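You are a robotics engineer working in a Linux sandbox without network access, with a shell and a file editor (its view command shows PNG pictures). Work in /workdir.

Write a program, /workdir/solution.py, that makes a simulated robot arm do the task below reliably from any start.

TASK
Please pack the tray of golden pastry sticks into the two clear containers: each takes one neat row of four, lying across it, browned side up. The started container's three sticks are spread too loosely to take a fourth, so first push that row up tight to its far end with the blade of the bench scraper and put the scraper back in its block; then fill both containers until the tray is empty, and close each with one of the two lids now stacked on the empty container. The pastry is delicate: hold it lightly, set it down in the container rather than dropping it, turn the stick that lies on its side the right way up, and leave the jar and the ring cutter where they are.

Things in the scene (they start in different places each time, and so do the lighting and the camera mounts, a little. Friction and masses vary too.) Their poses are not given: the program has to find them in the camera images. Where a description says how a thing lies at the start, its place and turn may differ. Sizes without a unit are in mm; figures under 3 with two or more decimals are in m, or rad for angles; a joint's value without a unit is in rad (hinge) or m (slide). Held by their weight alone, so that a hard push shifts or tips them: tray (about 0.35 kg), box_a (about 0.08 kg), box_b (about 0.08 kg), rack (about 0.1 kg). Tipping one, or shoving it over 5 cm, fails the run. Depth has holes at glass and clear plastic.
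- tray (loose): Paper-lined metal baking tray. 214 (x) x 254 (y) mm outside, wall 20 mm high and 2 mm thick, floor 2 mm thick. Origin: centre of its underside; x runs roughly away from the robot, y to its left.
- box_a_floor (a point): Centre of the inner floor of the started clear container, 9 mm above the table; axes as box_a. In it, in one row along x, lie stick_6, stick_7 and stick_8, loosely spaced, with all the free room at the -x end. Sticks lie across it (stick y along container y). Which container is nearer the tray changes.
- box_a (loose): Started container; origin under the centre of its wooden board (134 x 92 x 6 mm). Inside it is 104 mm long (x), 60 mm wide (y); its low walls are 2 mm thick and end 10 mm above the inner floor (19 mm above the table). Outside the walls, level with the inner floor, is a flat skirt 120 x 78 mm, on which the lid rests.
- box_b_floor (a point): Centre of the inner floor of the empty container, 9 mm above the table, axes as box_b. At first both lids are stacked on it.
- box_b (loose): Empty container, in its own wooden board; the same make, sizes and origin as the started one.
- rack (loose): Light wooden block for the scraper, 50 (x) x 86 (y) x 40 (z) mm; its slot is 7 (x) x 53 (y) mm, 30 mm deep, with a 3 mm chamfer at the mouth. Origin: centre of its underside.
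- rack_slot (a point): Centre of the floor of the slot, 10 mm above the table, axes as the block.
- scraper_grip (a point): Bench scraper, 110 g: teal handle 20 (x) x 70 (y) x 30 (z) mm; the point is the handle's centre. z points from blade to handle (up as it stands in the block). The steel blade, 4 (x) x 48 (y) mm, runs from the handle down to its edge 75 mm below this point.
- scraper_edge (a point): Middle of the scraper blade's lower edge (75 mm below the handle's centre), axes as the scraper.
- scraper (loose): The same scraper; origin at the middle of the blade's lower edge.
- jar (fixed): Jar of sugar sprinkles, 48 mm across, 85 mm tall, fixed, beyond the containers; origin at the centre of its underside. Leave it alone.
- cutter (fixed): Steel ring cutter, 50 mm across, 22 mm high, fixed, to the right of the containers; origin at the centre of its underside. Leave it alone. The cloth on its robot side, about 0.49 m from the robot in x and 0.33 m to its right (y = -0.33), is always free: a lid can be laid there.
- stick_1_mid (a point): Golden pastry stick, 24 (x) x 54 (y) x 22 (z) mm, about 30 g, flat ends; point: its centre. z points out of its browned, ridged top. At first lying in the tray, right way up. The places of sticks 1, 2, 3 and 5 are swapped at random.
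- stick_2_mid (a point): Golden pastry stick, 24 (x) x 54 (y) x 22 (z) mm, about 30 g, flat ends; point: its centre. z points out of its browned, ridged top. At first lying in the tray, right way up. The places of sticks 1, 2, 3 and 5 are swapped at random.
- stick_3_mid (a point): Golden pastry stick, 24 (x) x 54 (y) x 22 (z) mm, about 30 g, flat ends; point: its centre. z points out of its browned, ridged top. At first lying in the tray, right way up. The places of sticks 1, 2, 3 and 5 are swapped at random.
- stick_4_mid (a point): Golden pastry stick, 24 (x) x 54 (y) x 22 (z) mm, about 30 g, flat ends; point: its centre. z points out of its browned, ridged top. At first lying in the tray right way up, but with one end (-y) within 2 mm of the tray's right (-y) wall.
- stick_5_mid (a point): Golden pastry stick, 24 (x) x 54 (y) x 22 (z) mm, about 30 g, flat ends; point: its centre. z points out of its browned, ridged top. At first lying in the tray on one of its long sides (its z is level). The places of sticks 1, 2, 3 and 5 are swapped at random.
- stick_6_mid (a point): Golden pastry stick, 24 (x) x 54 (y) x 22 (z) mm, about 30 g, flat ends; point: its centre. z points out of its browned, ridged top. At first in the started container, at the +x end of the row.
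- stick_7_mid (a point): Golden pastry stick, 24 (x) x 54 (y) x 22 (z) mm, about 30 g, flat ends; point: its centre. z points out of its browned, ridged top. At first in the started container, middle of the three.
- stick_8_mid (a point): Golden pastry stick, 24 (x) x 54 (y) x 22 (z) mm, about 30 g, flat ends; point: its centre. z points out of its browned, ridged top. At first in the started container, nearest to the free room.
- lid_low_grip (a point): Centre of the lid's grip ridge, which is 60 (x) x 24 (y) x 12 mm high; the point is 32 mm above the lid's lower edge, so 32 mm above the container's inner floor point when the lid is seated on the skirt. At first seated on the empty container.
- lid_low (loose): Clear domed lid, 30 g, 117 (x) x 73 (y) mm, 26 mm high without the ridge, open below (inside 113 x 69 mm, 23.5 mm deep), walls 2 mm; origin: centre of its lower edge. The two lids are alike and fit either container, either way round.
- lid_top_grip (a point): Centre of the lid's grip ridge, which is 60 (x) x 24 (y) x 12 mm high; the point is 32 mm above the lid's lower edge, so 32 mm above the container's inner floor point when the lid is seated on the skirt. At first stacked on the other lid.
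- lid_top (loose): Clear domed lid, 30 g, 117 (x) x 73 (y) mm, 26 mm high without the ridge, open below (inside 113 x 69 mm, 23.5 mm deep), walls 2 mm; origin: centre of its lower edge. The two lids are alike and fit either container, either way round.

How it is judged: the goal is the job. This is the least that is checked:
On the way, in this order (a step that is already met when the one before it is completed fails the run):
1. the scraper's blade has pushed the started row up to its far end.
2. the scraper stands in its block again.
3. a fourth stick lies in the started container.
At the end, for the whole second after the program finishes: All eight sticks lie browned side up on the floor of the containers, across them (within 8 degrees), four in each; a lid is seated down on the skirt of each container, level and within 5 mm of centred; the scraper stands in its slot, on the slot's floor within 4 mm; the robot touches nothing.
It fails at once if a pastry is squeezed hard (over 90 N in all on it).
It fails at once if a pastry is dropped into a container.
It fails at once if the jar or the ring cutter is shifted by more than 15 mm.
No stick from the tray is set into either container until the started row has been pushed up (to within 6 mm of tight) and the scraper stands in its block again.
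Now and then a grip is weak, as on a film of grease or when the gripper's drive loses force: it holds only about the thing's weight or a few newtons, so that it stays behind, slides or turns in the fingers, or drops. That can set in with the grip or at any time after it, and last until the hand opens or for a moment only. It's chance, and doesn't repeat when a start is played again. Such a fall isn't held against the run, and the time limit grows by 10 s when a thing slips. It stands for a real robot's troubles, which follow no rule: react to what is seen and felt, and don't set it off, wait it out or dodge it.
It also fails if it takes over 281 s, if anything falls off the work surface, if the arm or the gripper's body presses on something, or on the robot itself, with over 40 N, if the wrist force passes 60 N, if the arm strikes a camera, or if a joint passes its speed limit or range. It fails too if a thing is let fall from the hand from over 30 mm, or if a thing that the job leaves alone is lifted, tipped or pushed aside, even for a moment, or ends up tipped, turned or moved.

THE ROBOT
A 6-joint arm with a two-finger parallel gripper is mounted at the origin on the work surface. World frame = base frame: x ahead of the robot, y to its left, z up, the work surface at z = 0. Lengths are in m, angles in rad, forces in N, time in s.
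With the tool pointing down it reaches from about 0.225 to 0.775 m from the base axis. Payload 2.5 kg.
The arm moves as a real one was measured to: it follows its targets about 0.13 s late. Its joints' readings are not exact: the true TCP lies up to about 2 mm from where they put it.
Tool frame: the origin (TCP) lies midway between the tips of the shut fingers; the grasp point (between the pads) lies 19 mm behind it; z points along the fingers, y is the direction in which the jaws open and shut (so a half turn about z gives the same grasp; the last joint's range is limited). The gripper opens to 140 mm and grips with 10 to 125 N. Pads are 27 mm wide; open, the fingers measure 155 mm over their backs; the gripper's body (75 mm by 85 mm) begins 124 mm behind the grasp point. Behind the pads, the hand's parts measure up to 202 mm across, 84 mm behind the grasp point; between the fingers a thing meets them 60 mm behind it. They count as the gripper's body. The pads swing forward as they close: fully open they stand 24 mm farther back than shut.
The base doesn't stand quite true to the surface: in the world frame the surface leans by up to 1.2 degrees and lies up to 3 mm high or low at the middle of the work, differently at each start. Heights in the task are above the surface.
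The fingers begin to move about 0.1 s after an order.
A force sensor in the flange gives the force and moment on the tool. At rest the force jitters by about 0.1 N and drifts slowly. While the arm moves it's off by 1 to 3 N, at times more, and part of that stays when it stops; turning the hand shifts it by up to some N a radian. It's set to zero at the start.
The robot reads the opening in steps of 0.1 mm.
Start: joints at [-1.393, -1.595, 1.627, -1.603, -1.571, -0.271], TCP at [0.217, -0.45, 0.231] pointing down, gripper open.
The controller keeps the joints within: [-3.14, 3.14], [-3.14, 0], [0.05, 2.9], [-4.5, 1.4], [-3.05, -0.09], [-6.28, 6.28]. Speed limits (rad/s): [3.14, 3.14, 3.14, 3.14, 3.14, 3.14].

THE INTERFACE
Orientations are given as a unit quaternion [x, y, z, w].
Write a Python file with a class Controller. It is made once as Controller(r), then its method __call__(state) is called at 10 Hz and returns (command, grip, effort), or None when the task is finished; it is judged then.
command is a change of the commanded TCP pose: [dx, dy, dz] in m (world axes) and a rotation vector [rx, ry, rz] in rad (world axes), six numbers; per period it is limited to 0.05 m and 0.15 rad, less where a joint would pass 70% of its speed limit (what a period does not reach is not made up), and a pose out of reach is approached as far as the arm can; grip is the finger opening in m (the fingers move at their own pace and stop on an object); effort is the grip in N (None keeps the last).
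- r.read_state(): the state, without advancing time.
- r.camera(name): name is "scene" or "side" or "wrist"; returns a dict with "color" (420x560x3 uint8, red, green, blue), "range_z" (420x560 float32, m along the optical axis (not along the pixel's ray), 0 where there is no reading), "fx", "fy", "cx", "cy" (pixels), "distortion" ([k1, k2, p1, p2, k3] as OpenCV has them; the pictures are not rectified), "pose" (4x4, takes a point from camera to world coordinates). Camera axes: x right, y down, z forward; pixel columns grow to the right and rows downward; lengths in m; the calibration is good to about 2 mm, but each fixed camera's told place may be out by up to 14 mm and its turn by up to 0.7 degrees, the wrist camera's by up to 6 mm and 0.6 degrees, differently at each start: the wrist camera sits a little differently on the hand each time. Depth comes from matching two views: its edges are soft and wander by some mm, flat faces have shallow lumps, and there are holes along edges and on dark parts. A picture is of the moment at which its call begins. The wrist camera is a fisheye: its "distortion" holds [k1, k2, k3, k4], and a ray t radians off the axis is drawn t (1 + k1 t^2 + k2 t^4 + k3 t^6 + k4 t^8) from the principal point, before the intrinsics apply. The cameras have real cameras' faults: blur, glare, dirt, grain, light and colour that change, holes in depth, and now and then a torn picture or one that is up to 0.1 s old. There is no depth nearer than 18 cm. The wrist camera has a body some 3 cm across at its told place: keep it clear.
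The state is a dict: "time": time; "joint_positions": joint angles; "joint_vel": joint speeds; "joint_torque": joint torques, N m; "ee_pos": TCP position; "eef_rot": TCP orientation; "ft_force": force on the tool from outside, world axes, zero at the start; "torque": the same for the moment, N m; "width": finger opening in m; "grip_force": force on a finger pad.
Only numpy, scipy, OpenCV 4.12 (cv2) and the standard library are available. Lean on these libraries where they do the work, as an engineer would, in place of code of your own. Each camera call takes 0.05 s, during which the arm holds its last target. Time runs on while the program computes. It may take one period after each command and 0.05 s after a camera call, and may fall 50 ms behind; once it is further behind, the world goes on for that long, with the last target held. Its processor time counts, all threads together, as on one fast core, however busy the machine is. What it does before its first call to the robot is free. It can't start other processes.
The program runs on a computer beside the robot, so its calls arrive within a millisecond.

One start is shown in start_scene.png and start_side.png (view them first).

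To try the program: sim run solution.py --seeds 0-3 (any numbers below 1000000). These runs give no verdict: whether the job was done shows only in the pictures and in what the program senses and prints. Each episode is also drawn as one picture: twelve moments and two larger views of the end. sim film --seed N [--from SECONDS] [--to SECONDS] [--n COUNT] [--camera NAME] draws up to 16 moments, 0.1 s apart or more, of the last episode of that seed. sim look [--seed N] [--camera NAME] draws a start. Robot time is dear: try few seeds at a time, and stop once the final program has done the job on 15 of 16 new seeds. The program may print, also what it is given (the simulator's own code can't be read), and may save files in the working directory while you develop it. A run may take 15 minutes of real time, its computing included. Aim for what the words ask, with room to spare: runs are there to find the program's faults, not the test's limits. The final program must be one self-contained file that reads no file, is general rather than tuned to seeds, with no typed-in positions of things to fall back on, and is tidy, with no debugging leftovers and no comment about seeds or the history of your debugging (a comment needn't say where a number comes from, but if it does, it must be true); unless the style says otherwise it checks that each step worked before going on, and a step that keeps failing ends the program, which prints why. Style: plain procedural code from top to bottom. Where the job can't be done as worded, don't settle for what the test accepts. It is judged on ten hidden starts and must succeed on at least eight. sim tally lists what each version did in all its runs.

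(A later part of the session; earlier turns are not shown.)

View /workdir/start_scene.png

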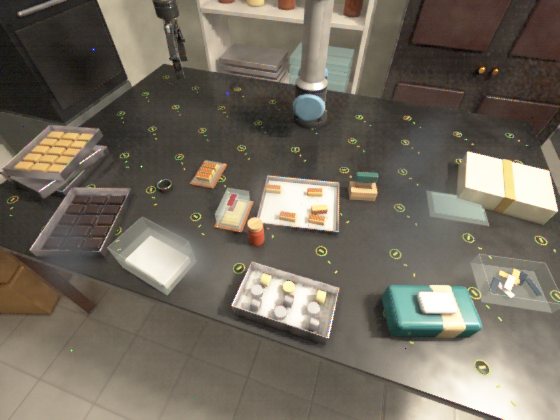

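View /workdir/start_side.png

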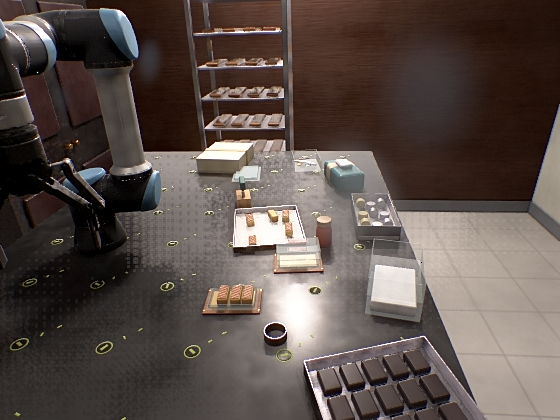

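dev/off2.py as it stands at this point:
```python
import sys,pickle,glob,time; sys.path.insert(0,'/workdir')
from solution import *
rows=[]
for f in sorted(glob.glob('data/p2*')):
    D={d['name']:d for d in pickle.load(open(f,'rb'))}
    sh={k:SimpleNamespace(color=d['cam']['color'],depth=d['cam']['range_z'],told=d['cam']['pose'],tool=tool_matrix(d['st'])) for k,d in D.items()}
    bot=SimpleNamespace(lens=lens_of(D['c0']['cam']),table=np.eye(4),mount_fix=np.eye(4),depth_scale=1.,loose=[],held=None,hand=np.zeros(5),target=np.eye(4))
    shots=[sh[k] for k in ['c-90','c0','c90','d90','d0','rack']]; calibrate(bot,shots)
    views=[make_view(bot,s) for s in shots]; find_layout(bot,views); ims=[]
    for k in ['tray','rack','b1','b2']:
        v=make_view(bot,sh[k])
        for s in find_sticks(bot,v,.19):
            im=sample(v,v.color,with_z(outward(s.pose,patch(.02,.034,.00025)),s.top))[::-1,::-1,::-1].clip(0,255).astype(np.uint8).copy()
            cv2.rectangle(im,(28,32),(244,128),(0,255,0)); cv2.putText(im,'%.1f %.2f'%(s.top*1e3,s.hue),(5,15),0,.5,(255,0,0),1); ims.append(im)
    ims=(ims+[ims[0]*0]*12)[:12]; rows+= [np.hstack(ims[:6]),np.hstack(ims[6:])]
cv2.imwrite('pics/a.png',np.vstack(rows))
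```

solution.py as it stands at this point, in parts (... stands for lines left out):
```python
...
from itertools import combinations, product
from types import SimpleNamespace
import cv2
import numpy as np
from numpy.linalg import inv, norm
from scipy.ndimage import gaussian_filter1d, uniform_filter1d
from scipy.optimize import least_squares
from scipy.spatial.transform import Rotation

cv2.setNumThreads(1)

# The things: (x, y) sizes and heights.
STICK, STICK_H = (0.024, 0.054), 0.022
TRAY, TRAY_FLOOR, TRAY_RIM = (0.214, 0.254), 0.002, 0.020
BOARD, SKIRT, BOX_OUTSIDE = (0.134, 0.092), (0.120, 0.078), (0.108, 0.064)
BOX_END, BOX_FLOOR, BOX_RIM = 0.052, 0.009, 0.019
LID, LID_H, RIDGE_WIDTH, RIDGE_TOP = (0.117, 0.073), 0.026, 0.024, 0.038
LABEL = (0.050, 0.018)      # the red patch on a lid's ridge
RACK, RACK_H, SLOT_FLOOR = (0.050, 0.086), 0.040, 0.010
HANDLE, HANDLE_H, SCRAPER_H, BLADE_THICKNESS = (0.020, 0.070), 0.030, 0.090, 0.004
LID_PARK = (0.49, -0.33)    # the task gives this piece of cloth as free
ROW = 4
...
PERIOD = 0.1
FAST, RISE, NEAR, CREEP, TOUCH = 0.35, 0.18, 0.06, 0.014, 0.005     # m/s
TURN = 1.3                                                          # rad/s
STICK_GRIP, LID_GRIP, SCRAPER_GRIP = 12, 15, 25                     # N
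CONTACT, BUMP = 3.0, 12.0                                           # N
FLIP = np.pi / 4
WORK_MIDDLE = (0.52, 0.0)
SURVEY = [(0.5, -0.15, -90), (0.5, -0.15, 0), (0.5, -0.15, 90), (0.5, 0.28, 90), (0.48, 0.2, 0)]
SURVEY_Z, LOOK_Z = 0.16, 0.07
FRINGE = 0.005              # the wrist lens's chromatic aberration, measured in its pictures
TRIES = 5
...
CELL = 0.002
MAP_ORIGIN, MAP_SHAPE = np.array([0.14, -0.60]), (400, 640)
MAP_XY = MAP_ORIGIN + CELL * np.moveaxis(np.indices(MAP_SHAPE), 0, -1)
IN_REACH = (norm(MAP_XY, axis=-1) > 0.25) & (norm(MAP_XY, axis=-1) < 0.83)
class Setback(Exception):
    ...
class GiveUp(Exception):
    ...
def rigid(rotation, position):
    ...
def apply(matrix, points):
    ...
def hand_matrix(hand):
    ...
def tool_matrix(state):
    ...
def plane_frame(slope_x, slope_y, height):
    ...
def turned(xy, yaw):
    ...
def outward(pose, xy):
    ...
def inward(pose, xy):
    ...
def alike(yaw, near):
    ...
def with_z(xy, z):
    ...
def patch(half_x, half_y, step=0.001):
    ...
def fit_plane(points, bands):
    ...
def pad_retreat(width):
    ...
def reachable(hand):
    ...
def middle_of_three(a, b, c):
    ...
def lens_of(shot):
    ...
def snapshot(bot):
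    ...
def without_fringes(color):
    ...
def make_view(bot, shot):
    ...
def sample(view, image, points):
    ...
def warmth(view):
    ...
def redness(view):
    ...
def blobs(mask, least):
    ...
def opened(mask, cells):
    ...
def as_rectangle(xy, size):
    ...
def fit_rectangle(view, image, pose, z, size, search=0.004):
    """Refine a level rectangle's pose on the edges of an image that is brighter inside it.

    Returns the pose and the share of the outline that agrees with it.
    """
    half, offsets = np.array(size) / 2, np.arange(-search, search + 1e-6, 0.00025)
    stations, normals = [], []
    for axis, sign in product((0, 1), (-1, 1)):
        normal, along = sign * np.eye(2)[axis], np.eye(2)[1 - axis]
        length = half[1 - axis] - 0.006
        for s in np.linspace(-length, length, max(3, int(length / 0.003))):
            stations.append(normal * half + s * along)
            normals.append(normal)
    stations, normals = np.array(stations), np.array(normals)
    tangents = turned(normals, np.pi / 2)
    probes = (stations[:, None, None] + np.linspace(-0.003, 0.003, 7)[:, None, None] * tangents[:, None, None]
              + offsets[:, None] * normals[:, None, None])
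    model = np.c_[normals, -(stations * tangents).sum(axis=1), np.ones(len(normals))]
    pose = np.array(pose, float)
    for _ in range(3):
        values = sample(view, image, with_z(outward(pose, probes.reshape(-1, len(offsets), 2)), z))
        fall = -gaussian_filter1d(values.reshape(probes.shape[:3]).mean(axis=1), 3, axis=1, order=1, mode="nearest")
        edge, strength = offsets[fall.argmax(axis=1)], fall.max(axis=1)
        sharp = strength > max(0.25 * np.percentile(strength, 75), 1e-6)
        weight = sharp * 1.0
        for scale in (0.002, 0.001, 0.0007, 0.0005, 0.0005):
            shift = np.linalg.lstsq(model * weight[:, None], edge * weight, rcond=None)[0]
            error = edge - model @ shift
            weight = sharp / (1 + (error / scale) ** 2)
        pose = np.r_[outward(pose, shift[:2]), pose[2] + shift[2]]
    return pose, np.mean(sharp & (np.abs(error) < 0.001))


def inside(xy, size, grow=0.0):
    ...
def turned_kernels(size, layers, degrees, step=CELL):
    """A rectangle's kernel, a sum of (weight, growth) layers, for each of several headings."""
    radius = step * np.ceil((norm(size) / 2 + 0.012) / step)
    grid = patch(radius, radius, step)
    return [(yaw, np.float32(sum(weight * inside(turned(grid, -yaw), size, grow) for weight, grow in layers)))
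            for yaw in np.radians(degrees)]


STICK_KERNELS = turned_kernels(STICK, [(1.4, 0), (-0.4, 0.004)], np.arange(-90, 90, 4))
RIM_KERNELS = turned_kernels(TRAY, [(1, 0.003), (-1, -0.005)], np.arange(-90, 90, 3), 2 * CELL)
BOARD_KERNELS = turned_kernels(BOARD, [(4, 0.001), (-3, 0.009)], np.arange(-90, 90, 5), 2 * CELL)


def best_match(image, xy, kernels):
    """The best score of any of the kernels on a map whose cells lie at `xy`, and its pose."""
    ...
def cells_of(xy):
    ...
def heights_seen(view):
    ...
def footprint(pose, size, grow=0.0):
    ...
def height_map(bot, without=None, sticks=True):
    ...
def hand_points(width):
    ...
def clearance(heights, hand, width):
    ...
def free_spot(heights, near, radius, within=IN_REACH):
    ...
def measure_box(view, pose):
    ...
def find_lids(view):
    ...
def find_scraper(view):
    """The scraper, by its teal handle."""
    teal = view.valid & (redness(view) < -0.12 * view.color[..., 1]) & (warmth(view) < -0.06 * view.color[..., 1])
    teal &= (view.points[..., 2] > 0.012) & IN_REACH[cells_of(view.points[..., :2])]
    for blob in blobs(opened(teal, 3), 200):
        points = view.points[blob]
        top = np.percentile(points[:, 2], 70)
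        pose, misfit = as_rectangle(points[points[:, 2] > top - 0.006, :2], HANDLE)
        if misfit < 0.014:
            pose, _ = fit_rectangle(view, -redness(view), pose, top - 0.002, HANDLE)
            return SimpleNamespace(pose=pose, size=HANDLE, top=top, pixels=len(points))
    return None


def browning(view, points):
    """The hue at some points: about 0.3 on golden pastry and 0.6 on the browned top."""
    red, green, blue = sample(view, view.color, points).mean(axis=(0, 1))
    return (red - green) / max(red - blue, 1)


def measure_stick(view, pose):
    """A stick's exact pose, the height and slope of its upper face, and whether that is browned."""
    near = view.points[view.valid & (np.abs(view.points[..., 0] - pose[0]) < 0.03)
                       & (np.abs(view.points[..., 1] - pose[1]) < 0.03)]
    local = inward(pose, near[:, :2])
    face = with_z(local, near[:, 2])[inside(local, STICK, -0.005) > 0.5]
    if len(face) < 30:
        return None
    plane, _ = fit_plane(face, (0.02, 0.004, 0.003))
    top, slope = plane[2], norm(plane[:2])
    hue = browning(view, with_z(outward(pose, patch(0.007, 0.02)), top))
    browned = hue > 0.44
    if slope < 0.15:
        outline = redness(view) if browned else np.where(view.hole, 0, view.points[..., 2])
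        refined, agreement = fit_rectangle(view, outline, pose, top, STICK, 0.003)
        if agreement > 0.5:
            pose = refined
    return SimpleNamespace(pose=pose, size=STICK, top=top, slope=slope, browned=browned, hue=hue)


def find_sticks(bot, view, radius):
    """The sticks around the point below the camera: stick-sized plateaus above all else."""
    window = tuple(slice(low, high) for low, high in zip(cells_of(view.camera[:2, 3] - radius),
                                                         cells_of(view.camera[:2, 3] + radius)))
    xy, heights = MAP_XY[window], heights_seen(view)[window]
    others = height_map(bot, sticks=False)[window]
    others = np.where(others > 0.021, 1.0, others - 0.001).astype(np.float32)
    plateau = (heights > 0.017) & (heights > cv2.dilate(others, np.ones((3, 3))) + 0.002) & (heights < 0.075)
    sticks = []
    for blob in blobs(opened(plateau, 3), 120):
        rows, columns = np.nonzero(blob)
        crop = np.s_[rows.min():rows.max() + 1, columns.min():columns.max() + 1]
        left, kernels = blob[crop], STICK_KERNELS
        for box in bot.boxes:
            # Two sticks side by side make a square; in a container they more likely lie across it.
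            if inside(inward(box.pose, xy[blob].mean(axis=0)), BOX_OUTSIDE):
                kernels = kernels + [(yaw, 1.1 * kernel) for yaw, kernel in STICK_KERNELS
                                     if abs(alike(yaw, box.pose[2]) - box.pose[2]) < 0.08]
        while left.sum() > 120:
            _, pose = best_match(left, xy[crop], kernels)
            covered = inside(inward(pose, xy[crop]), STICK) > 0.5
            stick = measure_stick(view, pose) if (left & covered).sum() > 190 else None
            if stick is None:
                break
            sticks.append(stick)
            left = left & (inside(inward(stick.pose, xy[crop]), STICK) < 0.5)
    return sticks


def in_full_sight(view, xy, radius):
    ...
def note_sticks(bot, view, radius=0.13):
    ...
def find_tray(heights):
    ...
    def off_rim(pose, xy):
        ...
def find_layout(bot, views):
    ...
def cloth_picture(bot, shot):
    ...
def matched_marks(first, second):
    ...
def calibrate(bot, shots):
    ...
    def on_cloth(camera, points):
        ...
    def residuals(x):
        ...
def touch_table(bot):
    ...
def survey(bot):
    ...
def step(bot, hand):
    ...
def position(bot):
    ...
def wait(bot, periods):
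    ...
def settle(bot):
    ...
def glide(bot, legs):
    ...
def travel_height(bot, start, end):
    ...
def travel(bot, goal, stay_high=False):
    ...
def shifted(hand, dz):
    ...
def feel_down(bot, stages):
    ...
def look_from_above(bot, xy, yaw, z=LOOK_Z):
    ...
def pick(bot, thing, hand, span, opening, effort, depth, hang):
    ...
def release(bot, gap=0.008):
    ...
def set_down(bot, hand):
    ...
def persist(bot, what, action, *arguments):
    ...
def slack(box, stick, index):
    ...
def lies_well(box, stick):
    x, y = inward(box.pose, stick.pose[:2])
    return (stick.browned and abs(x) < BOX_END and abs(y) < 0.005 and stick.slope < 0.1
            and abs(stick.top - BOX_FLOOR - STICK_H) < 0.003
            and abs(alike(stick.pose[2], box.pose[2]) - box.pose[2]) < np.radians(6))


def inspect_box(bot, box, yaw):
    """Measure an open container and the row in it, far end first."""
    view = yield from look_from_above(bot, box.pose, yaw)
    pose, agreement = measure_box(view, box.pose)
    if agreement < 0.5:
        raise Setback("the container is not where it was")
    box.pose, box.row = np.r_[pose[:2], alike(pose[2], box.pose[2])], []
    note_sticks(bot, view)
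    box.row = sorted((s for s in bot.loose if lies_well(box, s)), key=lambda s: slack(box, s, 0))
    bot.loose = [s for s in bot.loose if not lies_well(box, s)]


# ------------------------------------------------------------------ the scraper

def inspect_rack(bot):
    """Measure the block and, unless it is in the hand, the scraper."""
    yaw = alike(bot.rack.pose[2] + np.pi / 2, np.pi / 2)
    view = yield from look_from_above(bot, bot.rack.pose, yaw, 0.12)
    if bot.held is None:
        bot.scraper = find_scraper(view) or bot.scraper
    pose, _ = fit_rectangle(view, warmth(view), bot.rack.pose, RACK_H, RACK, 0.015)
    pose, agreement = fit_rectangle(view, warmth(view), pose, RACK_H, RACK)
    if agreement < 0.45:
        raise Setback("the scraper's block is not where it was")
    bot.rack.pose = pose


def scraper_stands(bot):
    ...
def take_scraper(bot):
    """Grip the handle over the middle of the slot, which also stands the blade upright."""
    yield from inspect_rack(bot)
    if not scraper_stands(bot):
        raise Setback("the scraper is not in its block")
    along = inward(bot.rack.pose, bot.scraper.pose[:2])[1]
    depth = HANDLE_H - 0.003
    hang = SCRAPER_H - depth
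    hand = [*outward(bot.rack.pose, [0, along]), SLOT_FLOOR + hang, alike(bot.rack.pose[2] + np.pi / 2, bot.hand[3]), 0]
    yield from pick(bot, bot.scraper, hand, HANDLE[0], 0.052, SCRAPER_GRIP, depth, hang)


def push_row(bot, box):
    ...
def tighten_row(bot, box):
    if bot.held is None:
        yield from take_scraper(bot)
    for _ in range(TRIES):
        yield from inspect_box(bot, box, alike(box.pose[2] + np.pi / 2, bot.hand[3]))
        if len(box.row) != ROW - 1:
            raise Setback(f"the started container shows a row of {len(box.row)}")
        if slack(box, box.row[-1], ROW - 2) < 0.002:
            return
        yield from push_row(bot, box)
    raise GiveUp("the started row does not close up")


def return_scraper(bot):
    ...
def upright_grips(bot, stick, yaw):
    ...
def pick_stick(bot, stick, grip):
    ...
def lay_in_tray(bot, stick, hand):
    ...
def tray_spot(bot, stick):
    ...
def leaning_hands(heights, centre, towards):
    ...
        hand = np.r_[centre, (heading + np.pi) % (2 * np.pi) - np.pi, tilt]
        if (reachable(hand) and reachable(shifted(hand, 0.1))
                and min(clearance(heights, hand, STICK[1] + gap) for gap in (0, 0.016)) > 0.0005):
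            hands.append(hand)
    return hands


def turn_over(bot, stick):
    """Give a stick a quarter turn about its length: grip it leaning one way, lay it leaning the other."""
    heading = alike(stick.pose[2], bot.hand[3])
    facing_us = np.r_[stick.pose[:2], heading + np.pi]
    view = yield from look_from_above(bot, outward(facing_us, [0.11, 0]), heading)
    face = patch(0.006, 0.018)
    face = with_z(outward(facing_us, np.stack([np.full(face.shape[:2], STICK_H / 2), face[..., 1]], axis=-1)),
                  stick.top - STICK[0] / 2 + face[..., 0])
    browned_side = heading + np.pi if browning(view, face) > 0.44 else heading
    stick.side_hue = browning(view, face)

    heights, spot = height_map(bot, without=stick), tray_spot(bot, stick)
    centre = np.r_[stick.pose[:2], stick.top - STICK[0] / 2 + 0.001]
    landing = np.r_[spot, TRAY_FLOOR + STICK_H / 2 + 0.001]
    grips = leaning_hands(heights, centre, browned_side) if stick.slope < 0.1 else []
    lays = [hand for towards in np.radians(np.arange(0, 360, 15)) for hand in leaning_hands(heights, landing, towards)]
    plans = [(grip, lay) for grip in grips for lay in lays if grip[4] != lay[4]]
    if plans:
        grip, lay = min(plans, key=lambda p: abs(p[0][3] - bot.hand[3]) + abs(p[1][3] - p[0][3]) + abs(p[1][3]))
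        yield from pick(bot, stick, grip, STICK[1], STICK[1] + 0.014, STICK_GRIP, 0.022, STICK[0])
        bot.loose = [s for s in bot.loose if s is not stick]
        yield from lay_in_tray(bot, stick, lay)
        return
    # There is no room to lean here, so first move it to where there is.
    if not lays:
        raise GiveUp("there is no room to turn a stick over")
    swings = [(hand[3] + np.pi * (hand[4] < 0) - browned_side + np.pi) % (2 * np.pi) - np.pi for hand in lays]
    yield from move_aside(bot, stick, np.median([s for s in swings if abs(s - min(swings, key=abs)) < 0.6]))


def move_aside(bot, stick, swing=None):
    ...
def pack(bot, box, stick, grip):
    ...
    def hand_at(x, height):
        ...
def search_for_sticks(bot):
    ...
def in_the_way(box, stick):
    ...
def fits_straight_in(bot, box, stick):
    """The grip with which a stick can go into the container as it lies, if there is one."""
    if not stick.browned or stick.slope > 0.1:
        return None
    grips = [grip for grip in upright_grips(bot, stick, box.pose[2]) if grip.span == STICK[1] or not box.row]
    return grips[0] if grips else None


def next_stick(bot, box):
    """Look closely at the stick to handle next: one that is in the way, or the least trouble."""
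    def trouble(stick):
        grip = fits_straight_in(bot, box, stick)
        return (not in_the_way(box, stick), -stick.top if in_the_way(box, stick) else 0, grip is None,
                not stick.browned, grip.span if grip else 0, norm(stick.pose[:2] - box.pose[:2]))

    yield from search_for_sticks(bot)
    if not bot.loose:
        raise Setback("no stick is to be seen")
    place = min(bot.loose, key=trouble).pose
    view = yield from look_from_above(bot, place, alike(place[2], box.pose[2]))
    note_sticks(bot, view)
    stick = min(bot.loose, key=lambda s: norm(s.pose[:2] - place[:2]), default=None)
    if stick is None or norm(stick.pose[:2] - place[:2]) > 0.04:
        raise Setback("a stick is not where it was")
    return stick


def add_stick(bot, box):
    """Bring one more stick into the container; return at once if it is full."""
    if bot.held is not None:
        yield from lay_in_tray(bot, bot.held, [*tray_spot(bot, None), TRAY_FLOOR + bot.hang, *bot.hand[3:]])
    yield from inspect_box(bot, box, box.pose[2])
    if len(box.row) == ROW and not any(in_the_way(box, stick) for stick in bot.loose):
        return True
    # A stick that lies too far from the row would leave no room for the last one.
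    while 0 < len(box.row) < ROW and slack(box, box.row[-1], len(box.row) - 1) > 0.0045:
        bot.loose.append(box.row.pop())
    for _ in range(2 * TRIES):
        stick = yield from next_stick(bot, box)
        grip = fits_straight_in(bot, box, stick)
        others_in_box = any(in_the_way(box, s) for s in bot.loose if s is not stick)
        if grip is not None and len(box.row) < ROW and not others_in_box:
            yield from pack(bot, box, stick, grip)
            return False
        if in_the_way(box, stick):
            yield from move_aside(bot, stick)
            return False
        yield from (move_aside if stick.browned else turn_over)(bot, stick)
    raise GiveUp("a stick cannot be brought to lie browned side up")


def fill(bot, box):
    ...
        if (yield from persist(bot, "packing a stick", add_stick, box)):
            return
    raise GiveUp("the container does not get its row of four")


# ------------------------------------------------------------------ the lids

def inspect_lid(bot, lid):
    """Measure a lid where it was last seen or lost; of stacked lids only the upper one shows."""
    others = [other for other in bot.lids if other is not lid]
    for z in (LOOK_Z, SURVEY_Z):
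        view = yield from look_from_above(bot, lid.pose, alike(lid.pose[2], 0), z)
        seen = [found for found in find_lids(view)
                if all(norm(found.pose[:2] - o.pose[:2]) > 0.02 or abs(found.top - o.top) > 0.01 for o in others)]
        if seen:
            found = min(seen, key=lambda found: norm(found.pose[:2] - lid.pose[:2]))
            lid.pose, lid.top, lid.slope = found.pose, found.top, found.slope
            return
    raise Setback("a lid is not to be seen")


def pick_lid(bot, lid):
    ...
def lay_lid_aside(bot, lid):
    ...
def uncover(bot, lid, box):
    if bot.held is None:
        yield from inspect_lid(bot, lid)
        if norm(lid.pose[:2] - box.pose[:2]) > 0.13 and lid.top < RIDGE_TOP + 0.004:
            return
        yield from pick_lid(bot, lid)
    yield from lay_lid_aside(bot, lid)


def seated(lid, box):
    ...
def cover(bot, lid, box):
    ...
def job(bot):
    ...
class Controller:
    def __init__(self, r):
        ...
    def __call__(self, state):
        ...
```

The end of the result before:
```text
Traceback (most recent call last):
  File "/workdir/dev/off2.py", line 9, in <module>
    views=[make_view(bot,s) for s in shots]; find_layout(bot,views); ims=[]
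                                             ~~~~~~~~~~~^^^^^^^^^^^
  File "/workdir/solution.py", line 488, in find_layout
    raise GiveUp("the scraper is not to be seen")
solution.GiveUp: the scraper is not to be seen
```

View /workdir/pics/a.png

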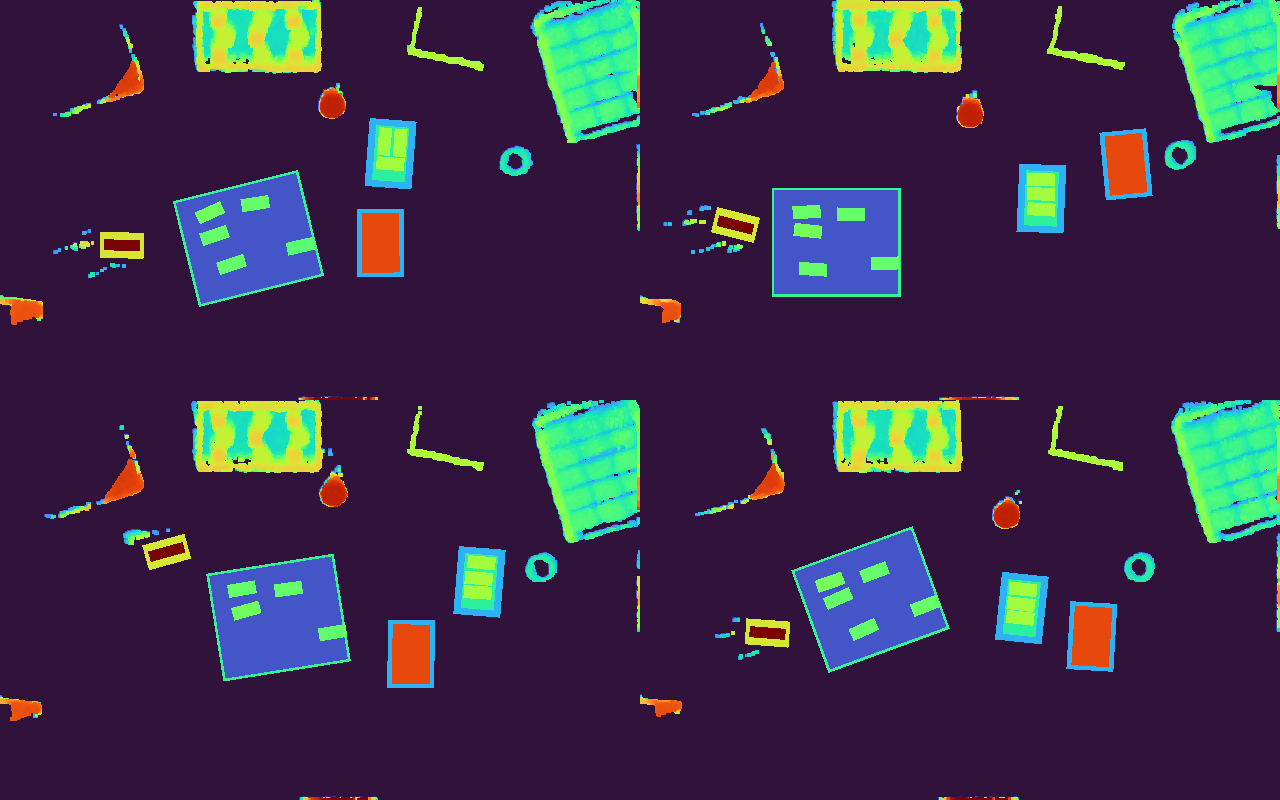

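```bash
cd /workdir; cat > dev/off3.py <<'E'
import sys,pickle,glob,time; sys.path.insert(0,'/workdir')
from solution import *
np.set_printoptions(precision=2,suppress=True,linewidth=150)
rows=[]
for f in sorted(glob.glob('data/p2*')):
    D={d['name']:d for d in pickle.load(open(f,'rb'))}
    sh={k:SimpleNamespace(color=d['cam']['color'],depth=d['cam']['range_z'],told=d['cam']['pose'],tool=tool_matrix(d['st'])) for k,d in D.items()}
    bot=SimpleNamespace(lens=lens_of(D['c0']['cam']),table=np.eye(4),mount_fix=np.eye(4),depth_scale=1.,loose=[],held=None,hand=np.zeros(5),target=np.eye(4))
    shots=[sh[k] for k in ['c-90','c0','c90','d90','d0']]; calibrate(bot,shots)
    for k in ('d90','d0','rack'):
        v=make_view(bot,sh[k]); m=v.valid&(abs(v.points[...,2]-.1)<.008)&IN_REACH[cells_of(v.points[...,:2])]&(v.points[...,1]>.2)
        print(k,m.sum(),np.median(v.color[m],axis=0) if m.any() else 0,find_scraper(v))
E
python3 dev/off3.py
```

```text
d90 143 [ 59.75 100.   103.61] None
d0 369 [ 74.88 112.   114.19] namespace(pose=array([ 0.45,  0.43, -0.17]), size=(0.02, 0.07), top=np.float32(0.10002039), pixels=580)
rack 276 [ 74.68 113.   111.63] None
d90 0 0 None
d0 331 [ 86.22 135.   137.63] namespace(pose=array([ 0.49,  0.49, -0.26]), size=(0.02, 0.07), top=np.float32(0.10049281), pixels=364)
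rack 0 0 None
d90 803 [115.39 171.   164.47] namespace(pose=array([0.63, 0.34, 0.29]), size=(0.02, 0.07), top=np.float32(0.10006064), pixels=1056)
d0 582 [ 90.57 141.   134.29] namespace(pose=array([0.63, 0.34, 0.29]), size=(0.02, 0.07), top=np.float32(0.10004471), pixels=779)
rack 1221 [ 81.88 123.   118.5 ] namespace(pose=array([0.63, 0.34, 0.28]), size=(0.02, 0.07), top=np.float32(0.10076662), pixels=1184)
d90 178 [58.06 81.5  99.16] None
d0 405 [ 97.47 114.   111.25] None
rack 276 [67.12 88.   86.54] None
```

```bash
cd /workdir; sed -i 's/if misfit < 0.014:/if misfit < 0.03:/; s/(redness(view) < -0.12 \* view.color\[..., 1\]) & (warmth(view) < -0.06 \* view.color\[..., 1\])/(redness(view) < -0.09 * view.color[..., 1]) \& (warmth(view) < -0.05 * view.color[..., 1])/' solution.py; python3 dev/off3.py | tail -3; python3 dev/off2.py
```

View /workdir/pics/a.png

```text
d90 178 [58.06 81.5  99.16] None
d0 405 [ 97.47 114.   111.25] namespace(pose=array([ 0.47,  0.43, -0.07]), size=(0.02, 0.07), top=np.float32(0.100209735), pixels=403)
rack 276 [67.12 88.   86.54] None
```

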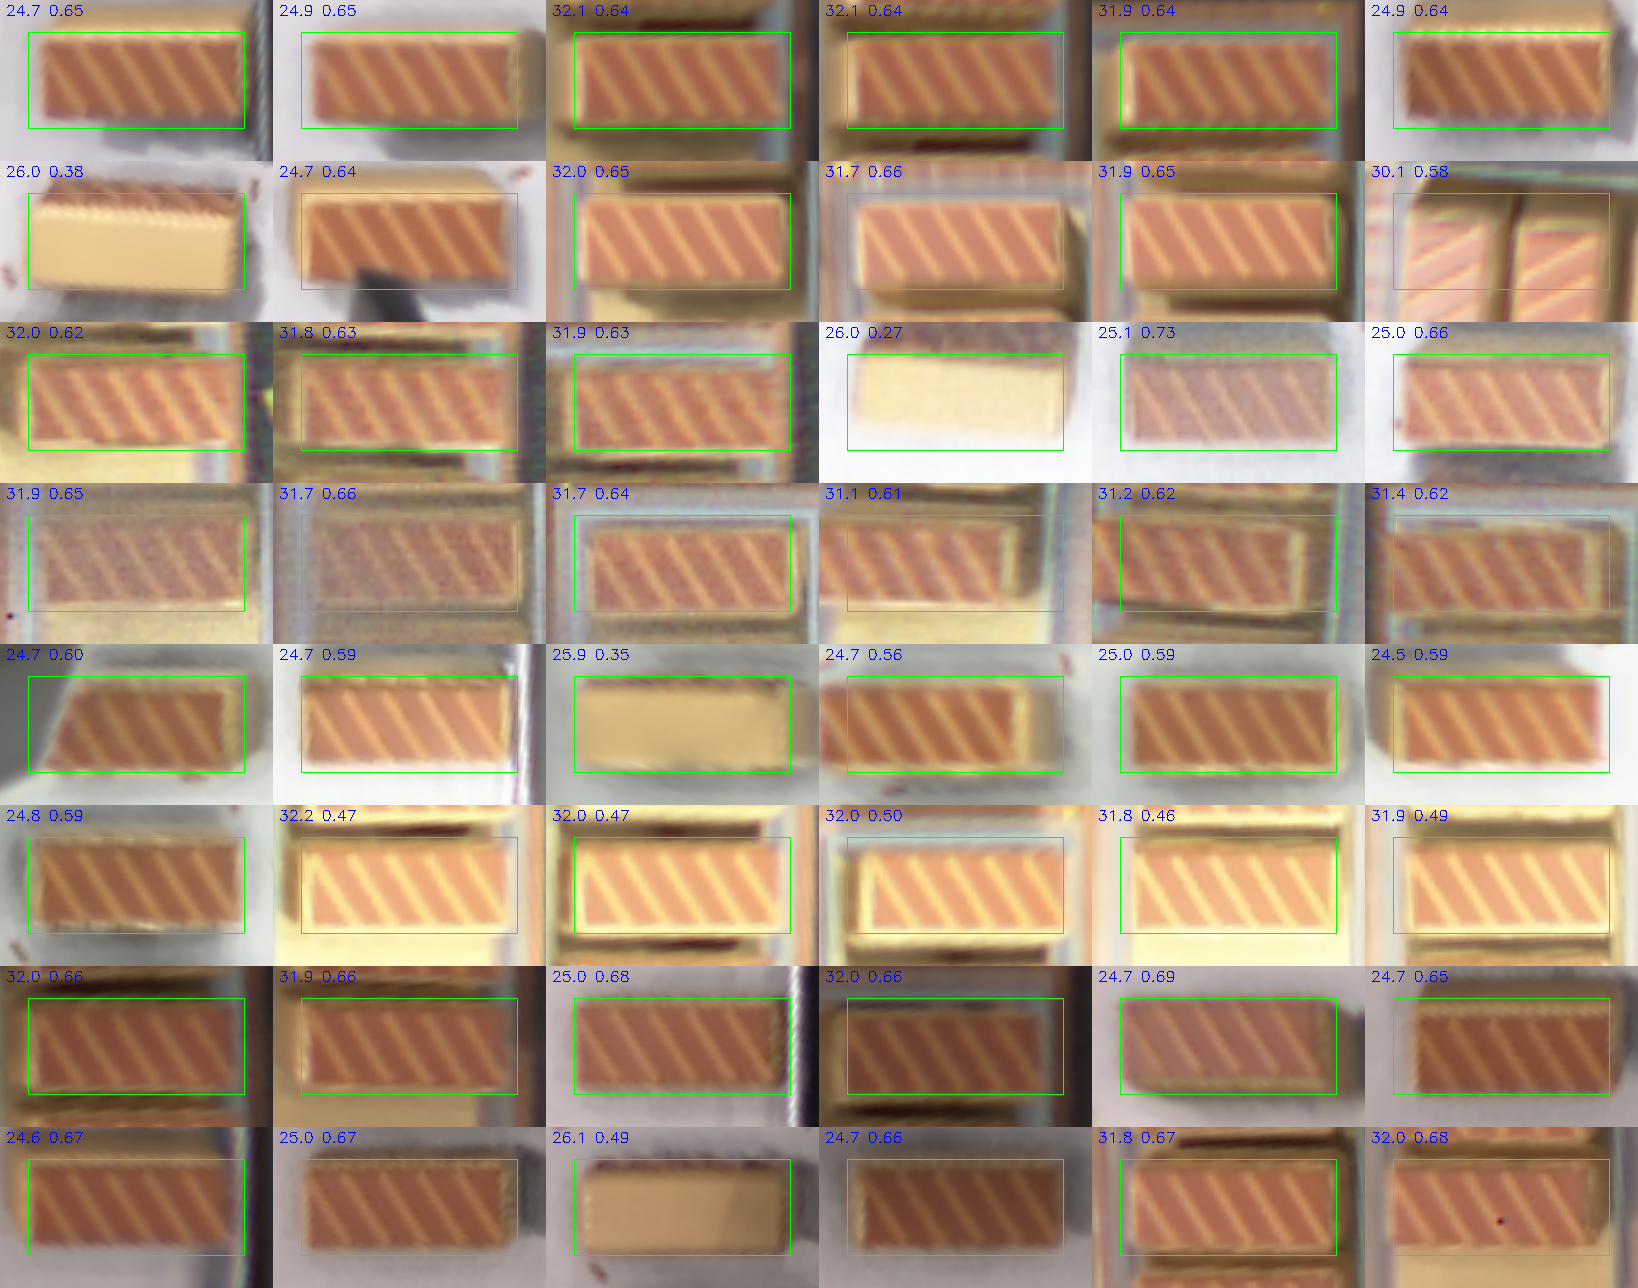

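```bash
cd /workdir; python3 - <<'E'
s=open('solution.py').read()
a=s.index("def browning("); b=s.index("def measure_stick(")
s=s[:a]+'''def stripes(view, points):
    """How well a face, given by its points at FACE_GRID, shows the ridges of the browned top (0 to 1)."""
    green = sample(view, view.color[..., 1], points)
    green = cv2.GaussianBlur(green, (0, 0), 1) - cv2.GaussianBlur(green, (0, 0), 4)
    waves = (np.exp(2j * np.pi * (FACE_GRID[..., 1] - slant * FACE_GRID[..., 0]) / STRIPE_PITCH)
             for slant in STRIPE_SLANT + np.array([-0.2, 0, 0.2]))
    return max(abs((green * wave).mean()) for wave in waves) * np.sqrt(2) / np.hypot(green.std(), 0.7)


'''+s[b:]
a=s.index("    hue = browning("); b=s.index("def find_sticks(")
s=s[:a]+'''    if slope < 0.15:
        pose, _ = fit_rectangle(view, np.where(view.hole, 0, view.points[..., 2]), pose, top, STICK)
    browned = stripes(view, with_z(outward(pose, FACE_GRID), top)) > STRIPED
    if browned and slope < 0.15:
        refined, agreement = fit_rectangle(view, redness(view), pose, top, BROWN_PATCH, 0.003)
        pose = refined if agreement > 0.6 else pose
    return SimpleNamespace(pose=pose, size=STICK, top=top - RIDGES * browned, slope=slope, browned=browned)


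'''+s[b:]
s=s.replace('''STICK, STICK_H = (0.024, 0.054), 0.022
''','''STICK, STICK_H = (0.024, 0.054), 0.022
BROWN_PATCH, RIDGES = (0.020, 0.049), 0.0008        # a stick's top, and how far its ridges stand out
STRIPE_PITCH, STRIPE_SLANT, STRIPED = 0.0094, 0.65, 0.45
''')
s=s.replace('''STICK_KERNELS = turned''','''FACE_GRID = patch(0.007, 0.019)
STICK_KERNELS = turned''')
s=s.replace('''            shift = np.linalg.lstsq(model * weight[:, None], edge * weight, rcond=None)[0]
''','''            # The second term holds still what missing edges leave open.
            shift = np.linalg.solve((model.T * weight) @ model + np.diag([0.2, 0.2, 2e-5, 1]), (model.T * weight) @ edge)
''')
s=s.replace("weight = sharp / (1 + (error / scale) ** 2)","weight = sharp / (1 + (error / scale) ** 2) ** 2")
a=s.index("    heading = alike(stick.pose[2], bot.hand[3])\n"); b=s.index("    heights, spot = height_map(bot, without=stick), tray_spot")
s=s[:a]+'''    browned_side = yield from find_browned_side(bot, stick)
'''+s[b:]
s=s.replace('''def turn_over(''','''def find_browned_side(bot, stick):
    """Look at one long side, between the open fingers, and give the heading of the browned one."""
    pose = np.r_[stick.pose[:2], alike(stick.pose[2], 0)]
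    bot.width = 0.14
    view = yield from look_from_above(bot, outward(pose, [0.155, 0]), pose[2])
    side = np.stack([np.full(FACE_GRID.shape[:2], STICK_H / 2), FACE_GRID[..., 1]], axis=-1)
    points = with_z(outward(pose, side), stick.top - STICK[0] / 2 - FACE_GRID[..., 0])
    return pose[2] if stripes(view, points) > STRIPED else pose[2] + np.pi


def turn_over(''')
open('solution.py','w').write(s)
E
sed -i "s/s.hue))/stripes(v,with_z(outward(s.pose,FACE_GRID),s.top))))/; s/(s.top\*1e3,s.hue)/(s.top*1e3,stripes(v,with_z(outward(s.pose,FACE_GRID),s.top)))/" dev/off2.py; python3 dev/off2.py
cat > dev/hooks.py <<'E'


# ---- development hooks
import pickle, time, traceback, copy, os
np.set_printoptions(precision=1, suppress=True, linewidth=170)
LOG = dict(views=[], steps=[], events=[])
BOT = [None]
VERBOSE = True
def _P(p): return np.r_[np.array(p[:2]) * 1e3, np.degrees(p[2])]
def _H(h): return np.r_[np.array(h[:3]) * 1e3, np.degrees(h[3:])]
def _say(*a):
    line = ' '.join(['%6.1f' % BOT[0].state['time']] + [str(x) for x in a]); LOG['events'].append(line)
    if VERBOSE: print(line)
_snapshot = snapshot
def snapshot(bot):
    s = _snapshot(bot)
    keep = {k: copy.deepcopy(v) for k, v in vars(bot).items() if k not in ('robot', 'lens', 'fixed')}
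    LOG['views'].append((bot.state['time'], s, keep)); return s
def _wrap(name, after):
    f = globals()[name]
    def g(bot, *a, **k):
        r = yield from f(bot, *a, **k)
        after(bot, r, *a); return r
    globals()[name] = g
_wrap('survey', lambda b, r: _say('survey fix', b.mount_fix[:3, 3] * 1e3, 'tray', _P(b.tray), 'rack', _P(b.rack.pose), [_P(x.pose) for x in b.boxes], len(b.loose)))
_wrap('inspect_box', lambda b, r, box, y: _say('box', _P(box.pose), 'row', [np.r_[slack(box, s, i) * 1e3, inward(box.pose, s.pose[:2])[1] * 1e3, np.degrees(alike(s.pose[2], box.pose[2]) - box.pose[2]), s.top * 1e3] for i, s in enumerate(box.row)], 'loose', len(b.loose)))
_wrap('inspect_rack', lambda b, r: _say('rack', _P(b.rack.pose), 'scraper', _P(b.scraper.pose), '%.1f' % (b.scraper.top * 1e3)))
_wrap('inspect_lid', lambda b, r, l: _say('lid', _P(l.pose), '%.1f %.3f' % (l.top * 1e3, l.slope)))
_wrap('next_stick', lambda b, s, box: _say('stick', _P(s.pose), '%.1f %.2f' % (s.top * 1e3, s.slope), s.browned))
_wrap('pick', lambda b, r, *a: _say('  picked', _H(a[1]), 'w %.1f f %.1f hang %.1f' % (b.held_width * 1e3, b.state['grip_force'], b.hang * 1e3)))
_wrap('feel_down', lambda b, r, st: r is not None and _say('  felt %.1f' % (r * 1e3), 'under %.1f' % ((r - b.hang) * 1e3)))
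_wrap('find_browned_side', lambda b, r, s: _say('side', '%.0f' % np.degrees(r), '%.2f' % LOG['stripe']))
_stripes = stripes
def stripes(v, p):
    LOG['stripe'] = r = _stripes(v, p); return r
_C = Controller
class Controller(_C):
    def __init__(s, r):
        _C.__init__(s, r); BOT[0] = s.bot; s.name = '/workdir/data/run_%d_%d.pkl' % (time.time(), os.getpid() * 1000 + int(time.time() * 1e6) % 1000); print(s.name); s.saved = 0
    def save(s):
        LOG['fixed'] = getattr(s.bot, 'fixed', None); LOG['lens'] = (s.bot.lens.matrix, s.bot.lens.distortion)
        pickle.dump(LOG, open(s.name, 'wb'))
    def __call__(s, st):
        try: out = _C.__call__(s, st)
        except Exception:
            print(traceback.format_exc()); out = None
        b = s.bot
        LOG['steps'].append(np.r_[st['time'], b.hand, position(b), st['ft_force'], st['width'], b.width, st['grip_force'], b.held is not None, st['torque']])
        if out is None or len(LOG['views']) > s.saved + 5:
            s.saved = len(LOG['views']); s.save()
        return out
E
cat > dev/run.sh <<'E'
#!/bin/bash
cd /workdir; cat solution.py dev/hooks.py $2 > dev/_run.py; sim run dev/_run.py --seeds $1
E
chmod +x dev/run.sh; time dev/run.sh 3
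```

View /workdir/pics/a.png

```text
seed 3: ran (85.44 s, 11.84 s of it while the program computed)
  peaks (forces smoothed over 0.04 s; joint_speed as a share of its limit): {'wrist_N': 16.98, 'joint_speed': 0.45}
  printed:
    /workdir/data/run_1799225689_8856584.pkl
      15.7   felt 0.3 under 0.3
      15.7 survey fix [-1.7  0.  -0.3] tray [460.5 183.6  14.6] rack [450.7 437.   -7.9] [array([ 631.6, -102. ,   -4.7]), array([452.5, -82.4,   0.8])] 6
    16 s, pushing the row up: the hand bumped into something
      18.6 rack [449.7 436.5  -7.6] scraper [450.  436.6  -7.6] 101.2
      22.6   picked [449.7 436.7  73.   82.4   0. ] w 19.5 f 32.5 hang 63.0
      25.6 box [ 631.2 -101.7   -4.7] row [array([ 2.7,  0.6, -0.6, 30.6]), array([ 6.9,  0.7,  0.7, 30.8]), array([13.2, -0. ,  0.5, 30.7])] loose 3
      28.7   felt 73.7 under 10.7
      32.3 box [ 632.2 -101.8   -4.6] row [array([-0.3,  0.7,  0.1, 30.6]), array([-0.2,  0.9, -0.1, 30.7]), array([ 0.1,  0.1, -0.4, 30.7])] loose 3
      35.2 rack [449.8 436.3  -7.7] scraper [450.  436.6  -7.6] 101.2
      38.6   felt 75.7 under 11.1
      40.4 rack [449.8 436.4  -7.5] scraper [450.3 435.2  -7.9] 101.2
      42.6 box [ 632.7 -102.3   -4.8] row [array([-0.2,  0.3,  0.1, 31.1]), array([ 1. ,  0.6, -0.3, 30.9]), array([ 0.3,  0.1, -0. , 31.1])] loose 3
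      46.1 stick [447.   77.8  14. ] 24.7 0.01 True
      49.5   picked [445.1  77.3  13.2  14.    0. ] w 55.3 f 12.3 hang 10.5
    51 s, packing a stick: the hand bumped into something
      53.9   felt 14.9 under 4.3
      56.2 box [ 632.4 -102.    -4.7] row [] loose 15
      59.3 stick [598. -40. -10.] 58.8 0.26 False
    64 s, packing a stick: the fingers did not close on it as they should
      65.3 box [ 632.  -102.3   -4.8] row [] loose 19
      68.3 stick [540. -40.  82.] 35.8 0.20 False
      70.8 side 262 0.03
    71 s, packing a stick: there is no room for the fingers around a stick
      73.2 box [ 632.4 -102.4   -4.9] row [] loose 27
      76.5 stick [634. -56.  82.] 36.6 0.38 False
    76 s, packing a stick: there is no room for the fingers around a stick
      79.7 box [ 632.1 -102.2   -4.8] row [] loose 31
      82.8 stick [598. -50.  82.] 36.2 0.30 False
    83 s, packing a stick: there is no room for the fingers around a stick
    Stopped after 83 s: packing a stick keeps failing: there is no room for the fingers around a stick.
seed 3 drawn, picture: /workdir/pics/film_6_3.png
1 run

real	3m12.967s
user	0m0.053s
sys	0m0.016s
```

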